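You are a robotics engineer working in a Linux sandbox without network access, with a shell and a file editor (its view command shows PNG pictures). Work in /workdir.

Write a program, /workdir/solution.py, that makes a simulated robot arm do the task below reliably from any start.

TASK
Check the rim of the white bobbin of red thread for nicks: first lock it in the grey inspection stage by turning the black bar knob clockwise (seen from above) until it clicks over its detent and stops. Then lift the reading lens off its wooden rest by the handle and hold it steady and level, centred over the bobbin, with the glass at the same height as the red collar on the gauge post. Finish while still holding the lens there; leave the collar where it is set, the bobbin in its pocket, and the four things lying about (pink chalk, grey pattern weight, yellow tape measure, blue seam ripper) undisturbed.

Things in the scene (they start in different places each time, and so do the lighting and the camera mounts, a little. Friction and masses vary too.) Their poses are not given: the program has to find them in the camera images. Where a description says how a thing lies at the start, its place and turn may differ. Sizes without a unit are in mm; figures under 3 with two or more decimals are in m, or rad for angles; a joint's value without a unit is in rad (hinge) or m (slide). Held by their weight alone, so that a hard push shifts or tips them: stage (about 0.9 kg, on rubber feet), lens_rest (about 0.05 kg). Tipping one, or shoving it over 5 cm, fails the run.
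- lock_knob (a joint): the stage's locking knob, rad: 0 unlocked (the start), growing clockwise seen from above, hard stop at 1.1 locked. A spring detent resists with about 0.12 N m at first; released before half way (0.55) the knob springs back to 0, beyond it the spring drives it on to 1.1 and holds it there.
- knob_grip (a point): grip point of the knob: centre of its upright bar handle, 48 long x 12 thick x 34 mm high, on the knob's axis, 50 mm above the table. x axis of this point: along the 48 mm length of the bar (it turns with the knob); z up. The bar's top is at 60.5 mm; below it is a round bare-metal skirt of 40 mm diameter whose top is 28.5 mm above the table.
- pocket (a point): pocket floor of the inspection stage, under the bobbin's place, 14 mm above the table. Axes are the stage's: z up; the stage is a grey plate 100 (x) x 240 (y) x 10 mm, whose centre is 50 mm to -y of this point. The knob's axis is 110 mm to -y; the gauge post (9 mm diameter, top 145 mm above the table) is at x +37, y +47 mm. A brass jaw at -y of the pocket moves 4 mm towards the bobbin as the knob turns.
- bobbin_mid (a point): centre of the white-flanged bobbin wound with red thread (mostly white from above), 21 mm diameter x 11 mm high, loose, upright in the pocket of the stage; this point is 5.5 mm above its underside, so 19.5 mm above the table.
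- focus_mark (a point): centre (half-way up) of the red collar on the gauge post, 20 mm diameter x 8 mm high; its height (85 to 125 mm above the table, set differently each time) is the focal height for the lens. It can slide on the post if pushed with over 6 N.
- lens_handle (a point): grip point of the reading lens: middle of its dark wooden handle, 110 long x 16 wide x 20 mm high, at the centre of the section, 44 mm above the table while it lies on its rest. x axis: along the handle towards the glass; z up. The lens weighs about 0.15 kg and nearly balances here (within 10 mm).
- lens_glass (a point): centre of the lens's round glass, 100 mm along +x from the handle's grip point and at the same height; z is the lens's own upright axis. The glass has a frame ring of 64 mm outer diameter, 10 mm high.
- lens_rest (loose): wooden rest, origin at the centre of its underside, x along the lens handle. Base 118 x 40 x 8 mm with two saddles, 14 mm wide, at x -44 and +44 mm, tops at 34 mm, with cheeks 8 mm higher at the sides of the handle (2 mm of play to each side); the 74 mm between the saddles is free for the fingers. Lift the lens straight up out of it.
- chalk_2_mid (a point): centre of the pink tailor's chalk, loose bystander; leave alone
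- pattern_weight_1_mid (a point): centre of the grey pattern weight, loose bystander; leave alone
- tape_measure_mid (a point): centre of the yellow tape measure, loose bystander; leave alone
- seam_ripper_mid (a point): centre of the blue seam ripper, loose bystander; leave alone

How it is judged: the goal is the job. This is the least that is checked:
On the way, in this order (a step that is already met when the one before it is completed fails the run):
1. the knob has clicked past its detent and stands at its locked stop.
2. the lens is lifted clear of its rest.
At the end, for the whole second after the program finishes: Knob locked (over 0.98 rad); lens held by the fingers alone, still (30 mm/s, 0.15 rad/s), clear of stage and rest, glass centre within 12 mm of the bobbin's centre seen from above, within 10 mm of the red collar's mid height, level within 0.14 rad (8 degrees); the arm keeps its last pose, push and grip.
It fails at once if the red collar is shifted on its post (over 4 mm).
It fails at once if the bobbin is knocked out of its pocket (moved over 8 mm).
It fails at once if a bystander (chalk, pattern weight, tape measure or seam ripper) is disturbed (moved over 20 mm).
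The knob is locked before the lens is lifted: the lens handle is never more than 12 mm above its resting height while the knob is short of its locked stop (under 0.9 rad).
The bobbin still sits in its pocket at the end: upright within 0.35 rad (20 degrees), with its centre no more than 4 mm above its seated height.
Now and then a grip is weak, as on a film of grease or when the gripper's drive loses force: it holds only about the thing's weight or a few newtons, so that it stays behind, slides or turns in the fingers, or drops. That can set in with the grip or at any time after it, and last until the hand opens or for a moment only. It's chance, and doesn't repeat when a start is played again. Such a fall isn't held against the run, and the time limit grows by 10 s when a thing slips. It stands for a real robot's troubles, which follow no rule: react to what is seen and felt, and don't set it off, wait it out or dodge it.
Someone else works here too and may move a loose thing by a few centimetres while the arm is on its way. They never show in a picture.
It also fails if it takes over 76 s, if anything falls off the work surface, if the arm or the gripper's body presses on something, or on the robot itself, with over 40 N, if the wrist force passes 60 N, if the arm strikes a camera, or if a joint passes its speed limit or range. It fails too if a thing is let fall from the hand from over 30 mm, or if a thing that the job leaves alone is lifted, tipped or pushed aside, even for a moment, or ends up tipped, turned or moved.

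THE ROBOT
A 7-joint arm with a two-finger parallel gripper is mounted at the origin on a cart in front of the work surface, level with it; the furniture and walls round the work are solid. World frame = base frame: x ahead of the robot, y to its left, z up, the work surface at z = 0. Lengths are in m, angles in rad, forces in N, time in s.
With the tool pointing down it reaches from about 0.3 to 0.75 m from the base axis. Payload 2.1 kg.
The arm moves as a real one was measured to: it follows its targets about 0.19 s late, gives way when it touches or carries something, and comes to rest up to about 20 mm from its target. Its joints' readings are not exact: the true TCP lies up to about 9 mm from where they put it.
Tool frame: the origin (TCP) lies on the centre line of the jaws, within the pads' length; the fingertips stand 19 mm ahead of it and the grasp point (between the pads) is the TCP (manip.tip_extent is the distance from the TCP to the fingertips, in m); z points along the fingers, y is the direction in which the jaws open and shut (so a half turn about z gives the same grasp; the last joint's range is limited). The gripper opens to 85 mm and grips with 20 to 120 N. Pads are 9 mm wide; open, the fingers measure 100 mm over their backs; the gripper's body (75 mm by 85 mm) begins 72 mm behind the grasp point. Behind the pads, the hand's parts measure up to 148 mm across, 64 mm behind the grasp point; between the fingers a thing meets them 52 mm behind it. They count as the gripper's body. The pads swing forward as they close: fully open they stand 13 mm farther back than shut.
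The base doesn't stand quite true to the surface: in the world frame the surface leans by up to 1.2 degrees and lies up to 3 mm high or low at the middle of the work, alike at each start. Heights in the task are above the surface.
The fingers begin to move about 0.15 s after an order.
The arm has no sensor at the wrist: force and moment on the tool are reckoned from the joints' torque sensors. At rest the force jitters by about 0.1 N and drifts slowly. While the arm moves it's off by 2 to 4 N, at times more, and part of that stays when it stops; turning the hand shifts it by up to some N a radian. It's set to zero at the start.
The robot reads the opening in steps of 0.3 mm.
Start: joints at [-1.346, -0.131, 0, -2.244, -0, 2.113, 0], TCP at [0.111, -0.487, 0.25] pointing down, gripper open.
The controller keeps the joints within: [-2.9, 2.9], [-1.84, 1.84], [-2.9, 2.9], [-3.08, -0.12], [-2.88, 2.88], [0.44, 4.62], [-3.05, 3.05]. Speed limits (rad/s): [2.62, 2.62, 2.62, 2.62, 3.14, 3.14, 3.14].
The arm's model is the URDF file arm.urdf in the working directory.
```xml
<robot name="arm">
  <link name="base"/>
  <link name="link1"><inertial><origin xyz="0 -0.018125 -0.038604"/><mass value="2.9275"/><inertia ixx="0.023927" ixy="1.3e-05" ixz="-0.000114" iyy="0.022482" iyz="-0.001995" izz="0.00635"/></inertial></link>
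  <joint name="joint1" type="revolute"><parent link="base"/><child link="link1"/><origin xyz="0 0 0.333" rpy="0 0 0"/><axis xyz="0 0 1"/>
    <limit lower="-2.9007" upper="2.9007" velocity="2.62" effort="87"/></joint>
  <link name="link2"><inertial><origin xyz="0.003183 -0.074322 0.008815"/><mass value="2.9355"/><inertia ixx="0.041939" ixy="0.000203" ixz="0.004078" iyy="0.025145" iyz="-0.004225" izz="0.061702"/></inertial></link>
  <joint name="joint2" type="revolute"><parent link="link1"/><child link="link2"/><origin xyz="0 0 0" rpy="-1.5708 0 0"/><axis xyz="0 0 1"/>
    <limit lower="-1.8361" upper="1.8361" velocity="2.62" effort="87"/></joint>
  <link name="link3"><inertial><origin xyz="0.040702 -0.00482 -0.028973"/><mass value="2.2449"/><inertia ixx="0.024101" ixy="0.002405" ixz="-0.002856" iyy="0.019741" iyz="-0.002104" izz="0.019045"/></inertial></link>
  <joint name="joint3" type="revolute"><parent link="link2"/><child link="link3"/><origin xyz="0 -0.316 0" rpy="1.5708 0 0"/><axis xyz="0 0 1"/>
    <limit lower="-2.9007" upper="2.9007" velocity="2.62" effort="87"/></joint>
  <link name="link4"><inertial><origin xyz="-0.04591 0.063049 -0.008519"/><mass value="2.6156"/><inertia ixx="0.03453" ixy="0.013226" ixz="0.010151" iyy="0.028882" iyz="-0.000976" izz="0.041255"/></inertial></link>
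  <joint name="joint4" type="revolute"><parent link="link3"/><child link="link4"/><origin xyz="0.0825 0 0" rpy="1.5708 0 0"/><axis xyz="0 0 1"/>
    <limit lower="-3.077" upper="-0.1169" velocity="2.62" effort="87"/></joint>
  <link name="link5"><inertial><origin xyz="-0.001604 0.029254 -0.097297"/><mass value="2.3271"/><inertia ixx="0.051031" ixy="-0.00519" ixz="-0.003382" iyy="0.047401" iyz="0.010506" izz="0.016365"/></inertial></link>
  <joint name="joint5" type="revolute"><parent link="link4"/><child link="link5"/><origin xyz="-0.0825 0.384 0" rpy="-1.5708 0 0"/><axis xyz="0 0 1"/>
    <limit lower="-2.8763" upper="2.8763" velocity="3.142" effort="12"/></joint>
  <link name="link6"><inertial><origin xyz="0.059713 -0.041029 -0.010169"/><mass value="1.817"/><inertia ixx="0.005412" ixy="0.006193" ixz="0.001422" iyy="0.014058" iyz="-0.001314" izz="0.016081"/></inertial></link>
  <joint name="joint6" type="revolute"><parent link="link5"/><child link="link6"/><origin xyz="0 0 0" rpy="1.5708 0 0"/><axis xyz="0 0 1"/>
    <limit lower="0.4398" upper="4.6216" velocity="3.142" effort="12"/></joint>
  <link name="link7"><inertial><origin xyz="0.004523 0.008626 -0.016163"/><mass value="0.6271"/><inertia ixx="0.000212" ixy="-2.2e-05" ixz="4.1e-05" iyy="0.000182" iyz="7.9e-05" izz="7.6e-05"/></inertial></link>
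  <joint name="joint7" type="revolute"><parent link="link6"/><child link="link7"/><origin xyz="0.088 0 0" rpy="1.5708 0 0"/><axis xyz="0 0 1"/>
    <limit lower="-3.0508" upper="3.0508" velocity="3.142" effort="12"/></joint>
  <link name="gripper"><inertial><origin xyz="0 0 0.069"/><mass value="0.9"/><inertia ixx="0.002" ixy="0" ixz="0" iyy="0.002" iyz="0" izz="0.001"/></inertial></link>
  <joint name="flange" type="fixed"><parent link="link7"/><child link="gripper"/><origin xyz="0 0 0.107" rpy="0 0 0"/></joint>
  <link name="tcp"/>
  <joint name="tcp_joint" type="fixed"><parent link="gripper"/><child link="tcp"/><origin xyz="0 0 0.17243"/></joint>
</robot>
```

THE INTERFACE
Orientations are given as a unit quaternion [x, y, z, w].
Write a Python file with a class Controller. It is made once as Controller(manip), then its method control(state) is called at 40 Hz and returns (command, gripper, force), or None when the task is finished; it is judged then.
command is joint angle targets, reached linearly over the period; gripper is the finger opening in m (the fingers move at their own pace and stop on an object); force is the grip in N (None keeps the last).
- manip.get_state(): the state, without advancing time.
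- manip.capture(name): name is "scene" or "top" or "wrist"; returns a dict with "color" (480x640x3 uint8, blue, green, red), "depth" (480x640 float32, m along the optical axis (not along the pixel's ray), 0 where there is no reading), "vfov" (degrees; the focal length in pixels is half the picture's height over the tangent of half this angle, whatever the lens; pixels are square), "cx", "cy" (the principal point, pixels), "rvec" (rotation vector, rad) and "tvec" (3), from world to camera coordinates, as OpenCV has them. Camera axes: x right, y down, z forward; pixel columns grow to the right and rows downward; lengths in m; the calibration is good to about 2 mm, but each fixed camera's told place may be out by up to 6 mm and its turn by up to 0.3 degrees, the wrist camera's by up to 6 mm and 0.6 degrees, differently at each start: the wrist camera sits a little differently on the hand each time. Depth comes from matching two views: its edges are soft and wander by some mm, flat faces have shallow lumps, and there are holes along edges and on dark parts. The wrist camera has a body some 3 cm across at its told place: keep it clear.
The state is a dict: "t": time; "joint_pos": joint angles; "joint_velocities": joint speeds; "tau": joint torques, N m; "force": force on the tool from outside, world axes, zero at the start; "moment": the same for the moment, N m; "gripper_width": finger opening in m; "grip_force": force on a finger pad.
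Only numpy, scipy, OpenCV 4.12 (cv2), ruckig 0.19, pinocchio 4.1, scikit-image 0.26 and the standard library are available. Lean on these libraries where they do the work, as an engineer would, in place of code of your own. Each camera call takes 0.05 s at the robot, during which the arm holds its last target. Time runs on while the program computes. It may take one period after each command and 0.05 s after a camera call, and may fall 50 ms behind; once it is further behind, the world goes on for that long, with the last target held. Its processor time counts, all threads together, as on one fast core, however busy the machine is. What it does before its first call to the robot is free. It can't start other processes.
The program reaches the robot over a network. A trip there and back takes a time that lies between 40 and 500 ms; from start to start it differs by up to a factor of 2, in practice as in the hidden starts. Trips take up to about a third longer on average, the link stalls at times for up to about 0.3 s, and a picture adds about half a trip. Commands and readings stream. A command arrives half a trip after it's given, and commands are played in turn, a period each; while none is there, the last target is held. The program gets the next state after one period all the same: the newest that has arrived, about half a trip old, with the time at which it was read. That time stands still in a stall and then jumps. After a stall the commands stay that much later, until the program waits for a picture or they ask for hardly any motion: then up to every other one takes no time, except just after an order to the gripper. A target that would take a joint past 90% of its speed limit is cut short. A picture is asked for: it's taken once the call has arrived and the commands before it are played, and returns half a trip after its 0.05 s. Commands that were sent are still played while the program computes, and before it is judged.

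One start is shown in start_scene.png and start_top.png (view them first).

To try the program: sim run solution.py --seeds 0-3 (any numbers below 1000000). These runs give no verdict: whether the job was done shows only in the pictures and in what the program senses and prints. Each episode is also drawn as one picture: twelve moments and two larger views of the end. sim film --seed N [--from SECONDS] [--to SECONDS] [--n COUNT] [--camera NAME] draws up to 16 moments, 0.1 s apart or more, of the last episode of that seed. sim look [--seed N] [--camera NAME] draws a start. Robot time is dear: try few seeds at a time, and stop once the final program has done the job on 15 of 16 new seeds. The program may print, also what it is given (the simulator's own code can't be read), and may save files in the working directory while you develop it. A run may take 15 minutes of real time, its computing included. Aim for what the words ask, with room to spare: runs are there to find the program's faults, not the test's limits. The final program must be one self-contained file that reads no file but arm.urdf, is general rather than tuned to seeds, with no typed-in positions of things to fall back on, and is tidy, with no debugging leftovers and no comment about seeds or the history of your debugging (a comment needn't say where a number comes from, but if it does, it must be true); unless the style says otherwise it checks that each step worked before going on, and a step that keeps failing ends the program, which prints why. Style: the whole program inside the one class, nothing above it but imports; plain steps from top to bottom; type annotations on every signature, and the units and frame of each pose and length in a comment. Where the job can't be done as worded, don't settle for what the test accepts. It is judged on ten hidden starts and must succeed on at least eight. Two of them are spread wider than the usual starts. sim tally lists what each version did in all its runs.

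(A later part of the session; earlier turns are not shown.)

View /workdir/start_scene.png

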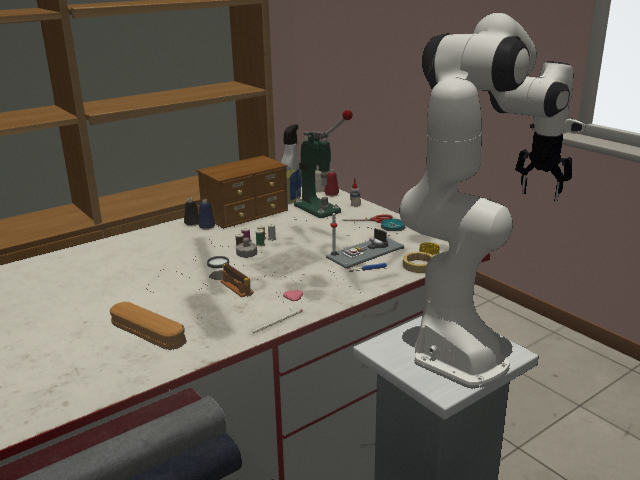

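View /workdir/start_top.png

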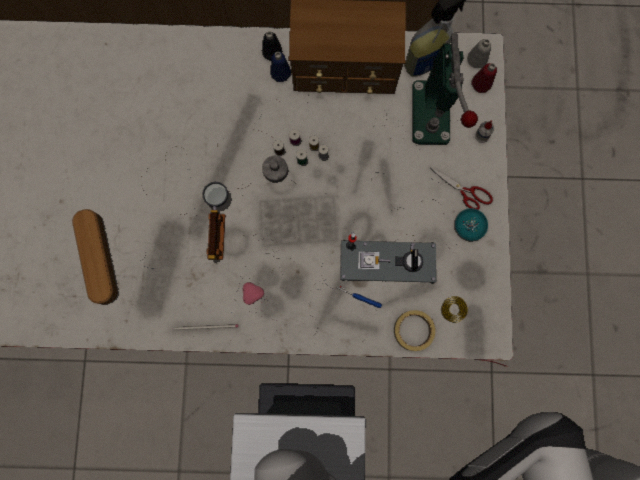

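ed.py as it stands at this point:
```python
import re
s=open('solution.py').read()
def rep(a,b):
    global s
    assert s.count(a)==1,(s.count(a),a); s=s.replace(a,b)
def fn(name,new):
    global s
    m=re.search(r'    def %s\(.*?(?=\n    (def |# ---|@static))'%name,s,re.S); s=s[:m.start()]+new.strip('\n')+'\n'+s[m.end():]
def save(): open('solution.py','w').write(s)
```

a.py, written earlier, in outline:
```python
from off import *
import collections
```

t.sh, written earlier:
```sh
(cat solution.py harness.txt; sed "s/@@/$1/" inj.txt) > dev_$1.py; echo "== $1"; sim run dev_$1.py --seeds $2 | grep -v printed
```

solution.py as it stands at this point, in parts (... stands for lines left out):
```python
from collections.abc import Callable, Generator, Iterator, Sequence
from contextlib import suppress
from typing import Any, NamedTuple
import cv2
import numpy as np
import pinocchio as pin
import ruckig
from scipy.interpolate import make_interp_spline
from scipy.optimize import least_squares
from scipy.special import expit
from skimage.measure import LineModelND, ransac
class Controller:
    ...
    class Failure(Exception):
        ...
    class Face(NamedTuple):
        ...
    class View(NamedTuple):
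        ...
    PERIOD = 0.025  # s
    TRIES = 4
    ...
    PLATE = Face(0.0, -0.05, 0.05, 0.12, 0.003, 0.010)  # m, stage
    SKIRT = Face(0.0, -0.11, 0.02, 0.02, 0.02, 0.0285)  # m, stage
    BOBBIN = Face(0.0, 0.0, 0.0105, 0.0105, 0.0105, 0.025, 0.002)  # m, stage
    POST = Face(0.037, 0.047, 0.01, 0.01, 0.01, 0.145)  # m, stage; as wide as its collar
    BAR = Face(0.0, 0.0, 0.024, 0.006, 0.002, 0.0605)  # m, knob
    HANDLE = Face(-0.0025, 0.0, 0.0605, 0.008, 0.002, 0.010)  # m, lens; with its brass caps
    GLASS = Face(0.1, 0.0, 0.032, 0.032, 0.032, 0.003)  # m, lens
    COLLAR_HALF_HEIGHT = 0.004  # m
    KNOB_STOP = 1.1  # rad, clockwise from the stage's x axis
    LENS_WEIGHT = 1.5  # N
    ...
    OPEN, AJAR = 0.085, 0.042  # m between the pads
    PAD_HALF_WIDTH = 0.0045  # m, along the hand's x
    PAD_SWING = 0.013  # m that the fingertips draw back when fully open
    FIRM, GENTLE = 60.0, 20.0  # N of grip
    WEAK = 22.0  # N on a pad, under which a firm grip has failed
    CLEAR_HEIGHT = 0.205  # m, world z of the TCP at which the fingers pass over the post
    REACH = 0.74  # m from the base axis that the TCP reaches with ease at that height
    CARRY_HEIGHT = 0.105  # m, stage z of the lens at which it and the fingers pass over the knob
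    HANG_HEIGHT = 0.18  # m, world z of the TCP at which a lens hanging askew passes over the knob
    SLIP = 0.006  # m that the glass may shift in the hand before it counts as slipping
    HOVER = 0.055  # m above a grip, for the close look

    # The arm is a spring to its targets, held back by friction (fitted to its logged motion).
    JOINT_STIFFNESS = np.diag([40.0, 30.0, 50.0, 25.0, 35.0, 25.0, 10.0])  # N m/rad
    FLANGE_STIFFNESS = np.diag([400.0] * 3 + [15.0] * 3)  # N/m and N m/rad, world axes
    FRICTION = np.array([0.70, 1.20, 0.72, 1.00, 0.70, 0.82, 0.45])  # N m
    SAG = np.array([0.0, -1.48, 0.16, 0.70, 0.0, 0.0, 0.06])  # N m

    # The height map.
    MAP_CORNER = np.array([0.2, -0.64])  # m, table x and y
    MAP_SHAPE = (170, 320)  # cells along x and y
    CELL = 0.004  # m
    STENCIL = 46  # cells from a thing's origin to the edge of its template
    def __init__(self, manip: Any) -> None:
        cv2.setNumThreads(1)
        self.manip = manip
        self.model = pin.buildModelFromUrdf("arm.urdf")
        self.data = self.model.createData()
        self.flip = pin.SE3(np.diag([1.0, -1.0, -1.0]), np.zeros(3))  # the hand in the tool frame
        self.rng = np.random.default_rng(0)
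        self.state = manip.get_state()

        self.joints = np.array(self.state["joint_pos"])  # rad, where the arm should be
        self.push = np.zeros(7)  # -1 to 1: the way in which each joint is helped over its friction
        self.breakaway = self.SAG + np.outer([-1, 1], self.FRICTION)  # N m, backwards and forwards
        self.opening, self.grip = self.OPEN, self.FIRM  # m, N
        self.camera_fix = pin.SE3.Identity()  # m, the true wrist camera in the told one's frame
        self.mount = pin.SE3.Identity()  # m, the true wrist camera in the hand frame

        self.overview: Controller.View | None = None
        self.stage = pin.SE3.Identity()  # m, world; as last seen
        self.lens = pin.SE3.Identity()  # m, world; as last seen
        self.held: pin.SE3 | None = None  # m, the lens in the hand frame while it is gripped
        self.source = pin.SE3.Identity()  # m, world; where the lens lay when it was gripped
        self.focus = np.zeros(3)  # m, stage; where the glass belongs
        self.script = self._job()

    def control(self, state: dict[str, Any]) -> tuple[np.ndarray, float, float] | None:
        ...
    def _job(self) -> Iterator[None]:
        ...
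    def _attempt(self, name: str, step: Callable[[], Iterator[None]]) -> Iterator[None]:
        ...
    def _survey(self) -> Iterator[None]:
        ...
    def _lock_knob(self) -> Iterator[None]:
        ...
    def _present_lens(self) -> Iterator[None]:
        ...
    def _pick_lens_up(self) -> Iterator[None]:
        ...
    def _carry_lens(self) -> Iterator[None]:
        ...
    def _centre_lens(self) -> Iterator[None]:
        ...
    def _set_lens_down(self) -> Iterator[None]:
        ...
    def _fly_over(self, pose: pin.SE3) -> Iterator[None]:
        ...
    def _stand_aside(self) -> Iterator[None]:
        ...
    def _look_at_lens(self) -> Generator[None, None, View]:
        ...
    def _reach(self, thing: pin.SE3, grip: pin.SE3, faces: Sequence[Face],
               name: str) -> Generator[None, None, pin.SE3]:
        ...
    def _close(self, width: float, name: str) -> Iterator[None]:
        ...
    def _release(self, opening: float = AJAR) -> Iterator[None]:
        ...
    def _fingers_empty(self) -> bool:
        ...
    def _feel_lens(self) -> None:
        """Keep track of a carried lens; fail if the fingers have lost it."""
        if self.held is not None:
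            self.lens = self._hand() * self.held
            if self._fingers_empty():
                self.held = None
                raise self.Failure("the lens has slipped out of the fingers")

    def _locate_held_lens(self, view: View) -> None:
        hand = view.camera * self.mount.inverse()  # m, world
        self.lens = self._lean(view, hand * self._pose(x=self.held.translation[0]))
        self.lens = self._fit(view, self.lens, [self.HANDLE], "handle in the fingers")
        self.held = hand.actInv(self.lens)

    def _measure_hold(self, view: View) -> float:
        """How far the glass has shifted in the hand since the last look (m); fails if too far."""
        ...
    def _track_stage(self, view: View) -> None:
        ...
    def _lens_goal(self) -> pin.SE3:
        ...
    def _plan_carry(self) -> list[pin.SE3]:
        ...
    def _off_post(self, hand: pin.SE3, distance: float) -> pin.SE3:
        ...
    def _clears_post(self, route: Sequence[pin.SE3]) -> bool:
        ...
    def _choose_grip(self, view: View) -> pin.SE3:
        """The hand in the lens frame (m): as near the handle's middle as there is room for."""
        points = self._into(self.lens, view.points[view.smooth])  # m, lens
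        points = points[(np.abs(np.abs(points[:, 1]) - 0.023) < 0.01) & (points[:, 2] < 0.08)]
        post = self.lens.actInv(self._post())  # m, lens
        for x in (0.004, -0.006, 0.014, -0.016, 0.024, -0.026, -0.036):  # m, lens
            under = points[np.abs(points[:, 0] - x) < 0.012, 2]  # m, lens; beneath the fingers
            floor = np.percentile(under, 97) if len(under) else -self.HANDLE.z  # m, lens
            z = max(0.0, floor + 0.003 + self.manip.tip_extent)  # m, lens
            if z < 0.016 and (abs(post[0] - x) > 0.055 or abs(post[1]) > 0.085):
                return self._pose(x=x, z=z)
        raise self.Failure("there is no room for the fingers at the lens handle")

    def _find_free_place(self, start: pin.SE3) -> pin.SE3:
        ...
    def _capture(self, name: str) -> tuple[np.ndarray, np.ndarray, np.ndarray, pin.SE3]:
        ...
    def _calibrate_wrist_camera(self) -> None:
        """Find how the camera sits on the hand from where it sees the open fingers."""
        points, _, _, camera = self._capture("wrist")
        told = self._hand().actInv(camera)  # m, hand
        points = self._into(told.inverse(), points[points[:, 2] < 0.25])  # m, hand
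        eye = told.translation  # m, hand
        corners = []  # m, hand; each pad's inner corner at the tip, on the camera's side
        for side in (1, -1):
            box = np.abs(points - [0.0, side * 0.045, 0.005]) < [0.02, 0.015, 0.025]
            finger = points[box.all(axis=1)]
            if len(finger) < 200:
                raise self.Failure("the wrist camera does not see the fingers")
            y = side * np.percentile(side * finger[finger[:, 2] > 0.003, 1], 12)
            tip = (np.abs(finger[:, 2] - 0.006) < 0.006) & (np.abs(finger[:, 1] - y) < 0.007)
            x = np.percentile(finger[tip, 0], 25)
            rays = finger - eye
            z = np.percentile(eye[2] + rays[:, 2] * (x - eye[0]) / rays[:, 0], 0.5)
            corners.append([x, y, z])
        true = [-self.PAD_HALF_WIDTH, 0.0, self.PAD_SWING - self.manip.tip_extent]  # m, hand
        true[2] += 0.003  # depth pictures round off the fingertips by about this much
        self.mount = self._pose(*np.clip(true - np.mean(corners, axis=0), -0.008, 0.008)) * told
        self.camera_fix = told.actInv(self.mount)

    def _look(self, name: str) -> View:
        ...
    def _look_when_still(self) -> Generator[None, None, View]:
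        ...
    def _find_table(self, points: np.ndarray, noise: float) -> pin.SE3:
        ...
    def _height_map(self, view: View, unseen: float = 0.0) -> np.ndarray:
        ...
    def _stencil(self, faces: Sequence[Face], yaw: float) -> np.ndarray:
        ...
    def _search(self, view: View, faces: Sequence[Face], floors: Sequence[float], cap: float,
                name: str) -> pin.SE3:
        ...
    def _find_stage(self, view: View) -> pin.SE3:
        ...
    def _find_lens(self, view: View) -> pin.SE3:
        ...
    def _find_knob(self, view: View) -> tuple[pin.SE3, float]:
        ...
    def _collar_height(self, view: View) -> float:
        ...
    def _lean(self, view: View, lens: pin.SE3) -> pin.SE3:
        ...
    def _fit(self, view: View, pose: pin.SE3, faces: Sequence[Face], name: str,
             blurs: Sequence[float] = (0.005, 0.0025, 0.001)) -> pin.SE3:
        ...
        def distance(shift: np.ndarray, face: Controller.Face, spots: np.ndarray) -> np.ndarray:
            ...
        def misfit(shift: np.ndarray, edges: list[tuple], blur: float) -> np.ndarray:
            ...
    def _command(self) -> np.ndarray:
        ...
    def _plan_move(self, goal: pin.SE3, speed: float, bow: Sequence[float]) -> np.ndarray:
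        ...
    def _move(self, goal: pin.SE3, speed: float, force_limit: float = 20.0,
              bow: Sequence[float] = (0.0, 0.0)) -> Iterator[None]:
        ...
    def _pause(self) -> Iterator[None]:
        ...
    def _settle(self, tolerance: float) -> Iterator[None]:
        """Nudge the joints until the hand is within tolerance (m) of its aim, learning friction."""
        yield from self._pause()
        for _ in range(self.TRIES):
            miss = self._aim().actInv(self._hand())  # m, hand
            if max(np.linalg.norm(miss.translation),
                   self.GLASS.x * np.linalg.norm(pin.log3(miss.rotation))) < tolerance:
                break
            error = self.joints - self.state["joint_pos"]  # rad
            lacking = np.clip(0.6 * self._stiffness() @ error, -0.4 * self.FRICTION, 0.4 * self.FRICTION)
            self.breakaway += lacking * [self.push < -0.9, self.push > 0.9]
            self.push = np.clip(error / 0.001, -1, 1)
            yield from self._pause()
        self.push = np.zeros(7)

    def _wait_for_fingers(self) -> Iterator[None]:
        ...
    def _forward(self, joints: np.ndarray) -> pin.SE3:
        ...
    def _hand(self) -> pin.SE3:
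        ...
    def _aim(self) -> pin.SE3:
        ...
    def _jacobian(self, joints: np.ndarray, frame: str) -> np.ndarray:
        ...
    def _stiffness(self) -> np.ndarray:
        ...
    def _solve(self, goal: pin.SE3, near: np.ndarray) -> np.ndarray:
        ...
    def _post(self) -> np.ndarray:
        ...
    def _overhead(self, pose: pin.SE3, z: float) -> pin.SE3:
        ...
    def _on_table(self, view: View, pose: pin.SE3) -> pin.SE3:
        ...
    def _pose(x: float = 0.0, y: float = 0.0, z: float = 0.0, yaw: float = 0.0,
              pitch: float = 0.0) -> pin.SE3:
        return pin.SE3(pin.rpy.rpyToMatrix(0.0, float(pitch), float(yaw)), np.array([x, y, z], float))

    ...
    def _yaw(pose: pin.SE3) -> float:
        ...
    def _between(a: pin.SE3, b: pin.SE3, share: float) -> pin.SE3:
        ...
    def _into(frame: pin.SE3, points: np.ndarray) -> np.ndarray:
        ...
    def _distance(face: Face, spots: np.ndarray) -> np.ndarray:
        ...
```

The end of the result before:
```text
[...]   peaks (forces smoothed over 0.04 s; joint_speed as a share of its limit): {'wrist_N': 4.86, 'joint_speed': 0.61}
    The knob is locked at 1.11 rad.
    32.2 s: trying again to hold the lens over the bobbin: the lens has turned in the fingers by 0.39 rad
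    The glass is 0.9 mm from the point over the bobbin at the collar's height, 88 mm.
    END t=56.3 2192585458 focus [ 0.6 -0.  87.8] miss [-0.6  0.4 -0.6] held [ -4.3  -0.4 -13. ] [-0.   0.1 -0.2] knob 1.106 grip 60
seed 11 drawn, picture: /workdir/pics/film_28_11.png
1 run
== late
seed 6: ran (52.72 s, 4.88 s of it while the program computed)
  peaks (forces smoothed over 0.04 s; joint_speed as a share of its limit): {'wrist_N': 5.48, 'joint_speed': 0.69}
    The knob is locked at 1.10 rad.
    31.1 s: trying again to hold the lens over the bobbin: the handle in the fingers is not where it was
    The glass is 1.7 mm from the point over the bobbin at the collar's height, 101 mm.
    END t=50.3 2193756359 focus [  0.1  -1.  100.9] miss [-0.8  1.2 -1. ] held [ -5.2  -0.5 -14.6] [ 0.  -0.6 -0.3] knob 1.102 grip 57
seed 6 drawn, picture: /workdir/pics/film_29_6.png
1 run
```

```bash
cd /workdir; grep -h mount data/r_*.txt | sort -u | tr '\n' ' '; cat > e5.py <<'E'
from ed import *
rep(" (fitted to its logged motion)","")
rep('''            lacking = np.clip(0.6 * self._stiffness() @ error, -0.4 * self.FRICTION, 0.4 * self.FRICTION)
''','''            limit = 0.4 * self.FRICTION  # N m
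            lacking = np.clip(0.6 * self._stiffness() @ error, -limit, limit)  # N m
''')
rep('''        return pin.SE3(pin.rpy.rpyToMatrix(0.0, float(pitch), float(yaw)), np.array([x, y, z], float))
''','''        """A pose from a shift (m) and turns (rad), in whichever frame it is applied to."""
        rotation = pin.rpy.rpyToMatrix(0.0, float(pitch), float(yaw))
        return pin.SE3(rotation, np.array([x, y, z], float))
''')
rep("abs(post[1]) > 0.085","abs(post[1]) > 0.078")
rep('''    def _locate_held_lens(self, view: View) -> None:
''','''    def _locate_held_lens(self, view: View) -> None:
        """Find how the lens lies in the hand, from the part of its handle behind the fingers."""
''')
rep("# the hand in the tool frame","# m, the hand in the tool's")
rep("true[2] += 0.003  # depth","true[2] += 0.003  # m; depth")
rep('''        self.flip = pin.SE3(np.diag([1.0, -1.0, -1.0]), np.zeros(3))  # m, the hand in the tool's''','''        self.flip = pin.SE3(np.diag([1.0, -1.0, -1.0]), np.zeros(3))  # m, tool frame; the hand''')
save()
E
python e5.py; awk 'length>100' solution.py; cat >> inj.txt <<'E'
Base3=Controller
class Controller(Base3):
    def _survey(s):
        yield from super()._survey()
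        if s.MODE=='lost': s.lens=s.stage*s._pose(0,-.12)
    def _reach(s,t,g,f,n):
        if s.MODE=='lost' and n!='knob' and not s.checks: s.checks=1; t=t*s._pose(.02,.018,yaw=.1)
        return (yield from super()._reach(t,g,f,n))
E
echo; sh t.sh lost 1; awk '$1>15&&$1<40' $(ls -t data/r_*.txt|head -1) | grep -v pause | cut -c1-130
```

```text
0.00 mount [ 0.   0.9 -1.5] 0.00 mount [ 0.1 -1.2 -1.3] 0.00 mount [ 1.5  1.7 -3.5] 0.00 mount [ 4.  -0.3  2.9] 0.00 mount [-0.1 -1.8 -2.8] 0.00 mount [-0.6  2.7 -1.1] 0.00 mount [-0.7 -0.6 -2.9] 0.00 mount [-1.8  3.3 -1.4] 0.00 mount [-2.5  5.3 -1.5] 0.00 mount [-3.2 -0.7 -1.3] 0.00 mount [-3.6  4.8  3.5] 0.00 mount [-4.9  0.3  1.2] 0.00 mount [-4.9 -0.5  1.9] 0.00 mount [1.5 1.1 3.6] 
== lost
seed 1: ran (43.25 s, 5.83 s of it while the program computed)
  peaks (forces smoothed over 0.04 s; joint_speed as a share of its limit): {'wrist_N': 5.34, 'joint_speed': 0.57}
    The knob is locked at 1.10 rad.
    The glass is 1.8 mm from the point over the bobbin at the collar's height, 109 mm.
    END t=41.2 2195122825 focus [  0.2  -0.7 108.9] miss [-1.2  0.8  1.1] held [-6.6 -0.3  0.2] [0. 0. 0.] knob 1.105 grip 59
seed 1 drawn, picture: /workdir/pics/film_30_1.png
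1 run
15.43 fit stage [582.6 -24.9   2.9] [-1.3 -1.1 17.8] d [-2.4  0.4  0. ] [-0.  -0.   0.2] q 0
15.43 fit knob [ 615.5 -129.4    5.5] [  0.3  -1.7 -45.5] d [-0.6 -0.3  0. ] [ 0.  0. -0.] q 0
15.43 knob 1.105
15.43 fit bobbin [583.  -25.5   3. ] [-1.3 -1.1 17.8] d [ 0.2 -0.7  0. ] [ 0.  0. -0.] q 0
18.49 search lens [801.7 -33.8   8.9] [ -1.3   1.3 108. ] 0.00 cpu 1.09
21.83 search lens [546.  366.    1.7] [ 0.3 -0.3 -0. ] 0.00 cpu 1.06
24.92 search lens [557.7 358.    5.3] [ 0.1 -1.9 -6. ] 0.00 cpu 1.08
24.92 fit lens [554.2 355.7  47.9] [ 0.  -2.1 -4.6] d [-1.8 -2.6  0. ] [-0.   0.   1.4] q 0
24.92 fit lens [554.2 355.7  48.2] [ 0.  -1.9 -4.6] d [ 0.1  0.  -0. ] [ 0.  0. -0.] q 0
24.92 grip [4. 0. 0.] [ 0. -0.  0.]
27.63 fit lens handle [551.8 357.1  48.1] [ 0.  -1.9 -4.7] d [-24.1 -14.5   0. ] [ 0.   0.  -5.8] q 0
30.43 fit lens handle [549.9 357.2  48. ] [ 0.  -1.9 -4.4] d [-1.9 -0.   0. ] [ 0.  -0.   0.3] q 0
31.39 fingers 0.013984 59.494484851613834 [ 1.5  5.6 -1.3]
31.39 fit handle in the fingers [550.  356.6  48.8] [-0.1 -1.8 -4.4] d [-2.4 -0.4  0. ] [-0.   0.   0.2] q 0
31.39 held [-6.4 -0.4  0.1] [0.  0.2 0.2] 0.013984 59.494484851613834
33.02 fit handle in the fingers [550.4 356.8 110.7] [-0.1 -1.9 -4.6] d [-0.2 -0.5  0. ] [-0.  0.  0.] q 0
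33.02 held [-6.6 -0.5  0.1] [0.  0.2 0. ] 0.013984 59.383889620082755
34.90 fit handle in the fingers [484.  190.3 109. ] [-0.7 -1.7  6.5] d [-0.1 -0.4  0. ] [ 0.  0. -0.] q 0
34.90 held [-6.7 -0.4  0.3] [-0.   0.1 -0. ] 0.013984 59.38777821768326
36.83 fit handle in the fingers [420.8  25.9 106.4] [-1.4 -1.2 17.7] d [ 0.2 -0.4 -0. ] [ 0.   0.  -0.1] q 0
36.83 held [-6.6 -0.4  0.2] [-0.   0.2 -0.1] 0.013984 59.35120057635231
38.60 fit handle in the fingers [ 477.  -105.1  112.3] [-1.5 -0.7 34.8] d [-0.  -0.4  0. ] [ 0.   0.  -0.1] q 0
38.60 held [-6.6 -0.4  0.2] [-0.   0.1 -0.1] 0.013984 59.36108219606467
38.60 fit stage [581.5 -22.5   5.9] [-1.  -1.4 17.5] d [-0.2  2.6  0. ] [ 0.   0.  -0.3] q 0
```

```bash
cd /workdir; sim run solution.py --seeds 100-107 | tee f1.txt | grep -v -e printed
```

```bash
cd /workdir; sim run solution.py --seeds 108-115 | tee f2.txt | grep -v -e printed
```

```text
seed 100: ran (33.8 s, 3.23 s of it while the program computed)
  peaks (forces smoothed over 0.04 s; joint_speed as a share of its limit): {'wrist_N': 4.13, 'joint_speed': 0.7}
    The knob is locked at 1.10 rad.
    The glass is 1.6 mm from the point over the bobbin at the collar's height, 95 mm.
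seed 101: ran (32.72 s, 2.98 s of it while the program computed)
  peaks (forces smoothed over 0.04 s; joint_speed as a share of its limit): {'wrist_N': 4.81, 'joint_speed': 0.39}
    The knob is locked at 1.09 rad.
    The glass is 3.7 mm from the point over the bobbin at the collar's height, 122 mm.
seed 102: ran (32.4 s, 3.14 s of it while the program computed)
  peaks (forces smoothed over 0.04 s; joint_speed as a share of its limit): {'wrist_N': 4.37, 'joint_speed': 0.68}
    The knob is locked at 1.10 rad.
    The glass is 2.2 mm from the point over the bobbin at the collar's height, 123 mm.
seed 103: ran (36.16 s, 3.11 s of it while the program computed)
  peaks (forces smoothed over 0.04 s; joint_speed as a share of its limit): {'wrist_N': 4.91, 'joint_speed': 0.43}
    The knob is locked at 1.09 rad.
    The glass is 1.8 mm from the point over the bobbin at the collar's height, 95 mm.
seed 104: ran (34.28 s, 2.88 s of it while the program computed)
  peaks (forces smoothed over 0.04 s; joint_speed as a share of its limit): {'wrist_N': 4.3, 'joint_speed': 0.7}
    The knob is locked at 1.11 rad.
    The glass is 1.9 mm from the point over the bobbin at the collar's height, 99 mm.
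seed 105: ran (35.75 s, 2.81 s of it while the program computed)
  peaks (forces smoothed over 0.04 s; joint_speed as a share of its limit): {'wrist_N': 5.78, 'joint_speed': 0.68}
    The knob is locked at 1.09 rad.
    The glass is 1.9 mm from the point over the bobbin at the collar's height, 109 mm.
seed 106: ran (35.68 s, 2.85 s of it while the program computed)
  peaks (forces smoothed over 0.04 s; joint_speed as a share of its limit): {'wrist_N': 4.72, 'joint_speed': 0.39}
    The knob is locked at 1.10 rad.
    The glass is 2.2 mm from the point over the bobbin at the collar's height, 92 mm.
seed 107: ran (35.31 s, 3.21 s of it while the program computed)
  peaks (forces smoothed over 0.04 s; joint_speed as a share of its limit): {'wrist_N': 5.05, 'joint_speed': 0.69}
    The knob is locked at 1.09 rad.
    The glass is 2.7 mm from the point over the bobbin at the collar's height, 90 mm.
seed 100 drawn, picture: /workdir/pics/film_38_100.png
seed 101 drawn, picture: /workdir/pics/film_38_101.png
seed 102 drawn, picture: /workdir/pics/film_38_102.png
seed 103 drawn, picture: /workdir/pics/film_38_103.png
seed 104 drawn, picture: /workdir/pics/film_38_104.png
seed 105 drawn, picture: /workdir/pics/film_38_105.png
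seed 106 drawn, picture: /workdir/pics/film_38_106.png
seed 107 drawn, picture: /workdir/pics/film_38_107.png
8 run
```

```text
seed 108: ran (33.57 s, 3.16 s of it while the program computed)
  peaks (forces smoothed over 0.04 s; joint_speed as a share of its limit): {'wrist_N': 4.69, 'joint_speed': 0.69}
    The knob is locked at 1.10 rad.
    The glass is 3.0 mm from the point over the bobbin at the collar's height, 99 mm.
seed 109: ran (33.4 s, 2.92 s of it while the program computed)
  peaks (forces smoothed over 0.04 s; joint_speed as a share of its limit): {'wrist_N': 5.41, 'joint_speed': 0.39}
    The knob is locked at 1.10 rad.
    The glass is 2.4 mm from the point over the bobbin at the collar's height, 105 mm.
seed 110: ran (48.92 s, 4.17 s of it while the program computed)
  peaks (forces smoothed over 0.04 s; joint_speed as a share of its limit): {'wrist_N': 5.49, 'joint_speed': 0.4}
    The knob is locked at 1.10 rad.
    25.5 s: trying again to hold the lens over the bobbin: the lens has slipped out of the fingers
    The glass is 1.3 mm from the point over the bobbin at the collar's height, 86 mm.
seed 111: ran (34.13 s, 2.77 s of it while the program computed)
  peaks (forces smoothed over 0.04 s; joint_speed as a share of its limit): {'wrist_N': 3.9, 'joint_speed': 0.7}
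    The knob is locked at 1.10 rad.
    The glass is 2.4 mm from the point over the bobbin at the collar's height, 115 mm.
seed 112: ran (35.18 s, 2.87 s of it while the program computed)
  peaks (forces smoothed over 0.04 s; joint_speed as a share of its limit): {'wrist_N': 4.45, 'joint_speed': 0.69}
    The knob is locked at 1.10 rad.
    The glass is 2.7 mm from the point over the bobbin at the collar's height, 100 mm.
seed 113: ran (34.98 s, 2.85 s of it while the program computed)
  peaks (forces smoothed over 0.04 s; joint_speed as a share of its limit): {'wrist_N': 4.28, 'joint_speed': 0.57}
    The knob is locked at 1.10 rad.
    The glass is 2.0 mm from the point over the bobbin at the collar's height, 117 mm.
seed 114: ran (35.94 s, 2.88 s of it while the program computed)
  peaks (forces smoothed over 0.04 s; joint_speed as a share of its limit): {'wrist_N': 4.6, 'joint_speed': 0.38}
    The knob is locked at 1.09 rad.
    The glass is 1.2 mm from the point over the bobbin at the collar's height, 114 mm.
seed 115: ran (34.53 s, 2.78 s of it while the program computed)
  peaks (forces smoothed over 0.04 s; joint_speed as a share of its limit): {'wrist_N': 5.86, 'joint_speed': 0.39}
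    The knob is locked at 1.10 rad.
    The glass is 1.9 mm from the point over the bobbin at the collar's height, 90 mm.
seed 108 drawn, picture: /workdir/pics/film_46_108.png
seed 109 drawn, picture: /workdir/pics/film_46_109.png
seed 110 drawn, picture: /workdir/pics/film_46_110.png
seed 111 drawn, picture: /workdir/pics/film_46_111.png
seed 112 drawn, picture: /workdir/pics/film_46_112.png
seed 113 drawn, picture: /workdir/pics/film_46_113.png
seed 114 drawn, picture: /workdir/pics/film_46_114.png
seed 115 drawn, picture: /workdir/pics/film_46_115.png
8 run
```

```bash
cd /workdir; python -c "
import cv2,glob,numpy as np
T=[]
for s in range(100,116):
    im=cv2.imread(glob.glob(f'pics/film_*_{s}.png')[0])[675:]
    t=np.hstack([cv2.resize(im[:,:600],(280,250),interpolation=3),im[85:335,670:1080]]);cv2.putText(t,str(s),(5,40),0,.7,(0,0,255),2);T.append(t)
T+=[T[0]*0]*2
cv2.imwrite('m.png',np.vstack([np.hstack(T[i:i+3]) for i in range(0,18,3)]))"; sim film --seed 110 --from 22.5 --to 28.5 --n 12 --camera wrist | tee o.txt; cp $(grep -o '/workdir/pics/.*png' o.txt) m2.png; sim tally
```

View /workdir/m.png

View /workdir/m2.png

```text
picture: /workdir/pics/part_1_110.png
versions 1-8: 19 runs
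version 9, dev_end.py: 1 runs, on seeds 4; peak wrist force 4 N, highest fall 78 mm, largest shift of a thing to be left alone 2 mm
version 10, dev_turn.py: 1 runs, on seeds 7; peak wrist force 6 N, highest fall 0 mm, largest shift of a thing to be left alone 2 mm
version 11, dev_turn.py: 1 runs, on seeds 7; peak wrist force 6 N, highest fall 3 mm, largest shift of a thing to be left alone 1 mm
version 12, dev_turnlift.py: 1 runs, on seeds 10; peak wrist force 4 N, highest fall 0 mm, largest shift of a thing to be left alone 1 mm
version 13, dev_turnfirm.py: 1 runs, on seeds 11; peak wrist force 10 N, highest fall 6 mm, largest shift of a thing to be left alone 1 mm
version 14, dev_knob.py: 1 runs, on seeds 12; peak wrist force 5 N, highest fall 0 mm, largest shift of a thing to be left alone 2 mm
version 15, dev_mid.py: 1 runs, on seeds 2; peak wrist force 4 N, highest fall 54 mm, largest shift of a thing to be left alone 0 mm
version 16, dev_early.py: 1 runs, on seeds 13; peak wrist force 5 N, highest fall 40 mm, largest shift of a thing to be left alone 1 mm
version 17, dev_turnfirm.py: 1 runs, on seeds 11; peak wrist force 5 N, highest fall 8 mm, largest shift of a thing to be left alone 1 mm
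version 18, dev_late.py: 1 runs, on seeds 6; peak wrist force 6 N, highest fall 19 mm, largest shift of a thing to be left alone 1 mm
version 19, dev_lost.py: 1 runs, on seeds 1; peak wrist force 5 N, highest fall 0 mm, largest shift of a thing to be left alone 1 mm
version 20, solution.py as it stands: 16 runs, on seeds 100-115; peak wrist force 6 N, highest fall 0 mm, largest shift of a thing to be left alone 2 mm
```

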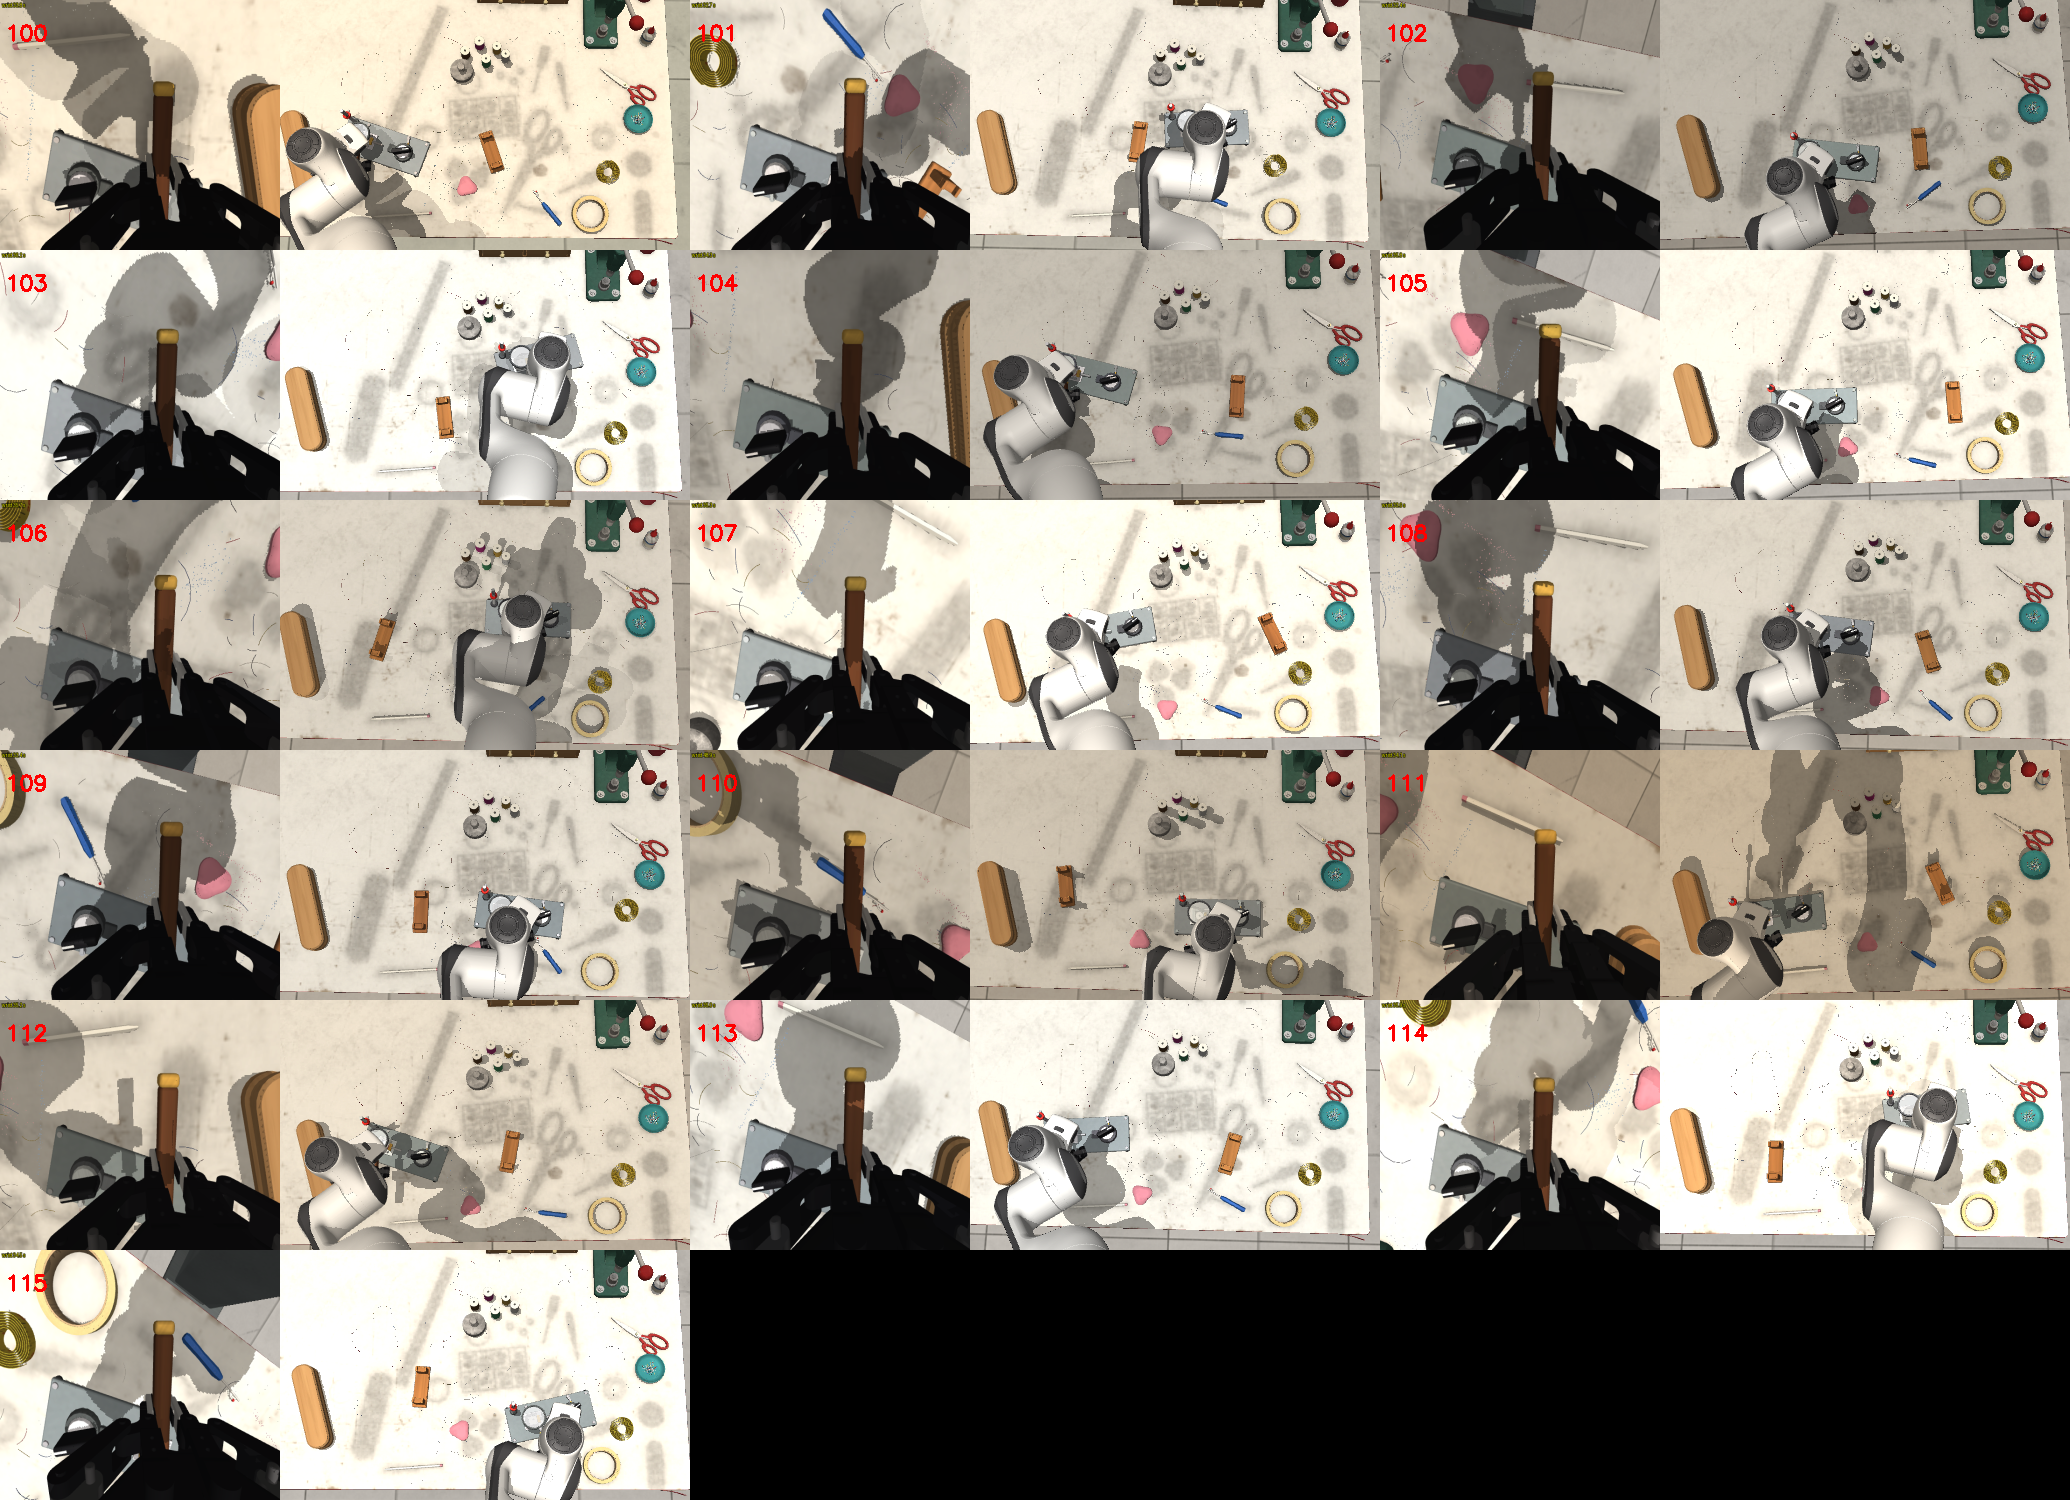

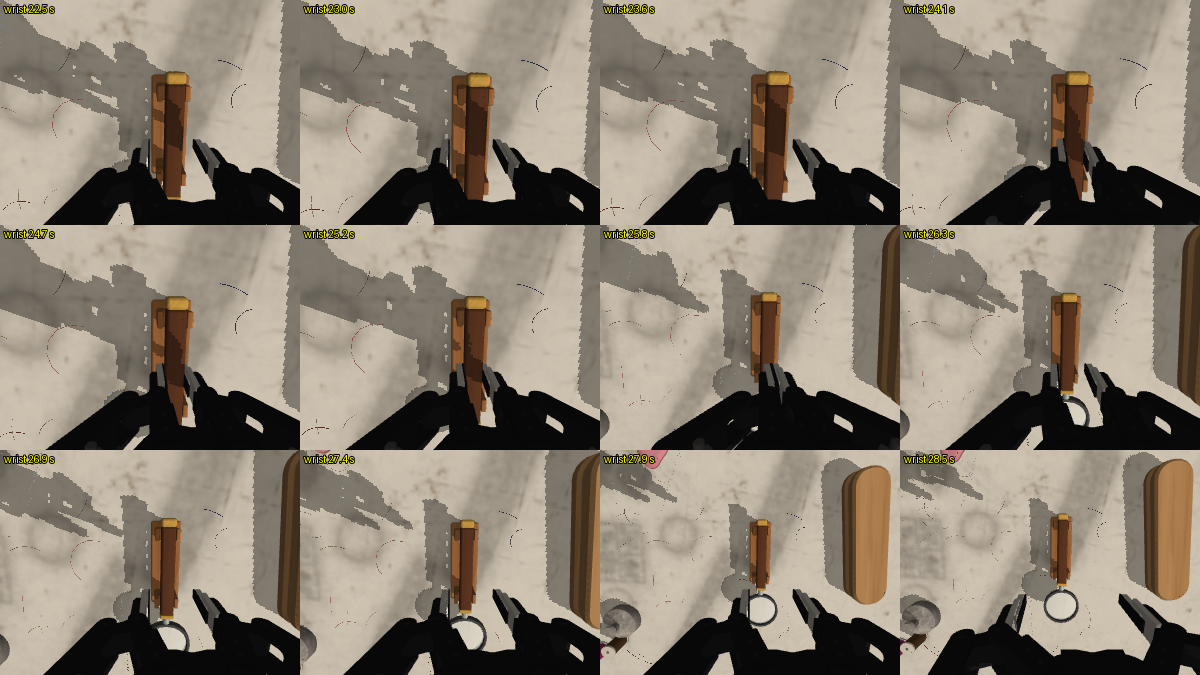

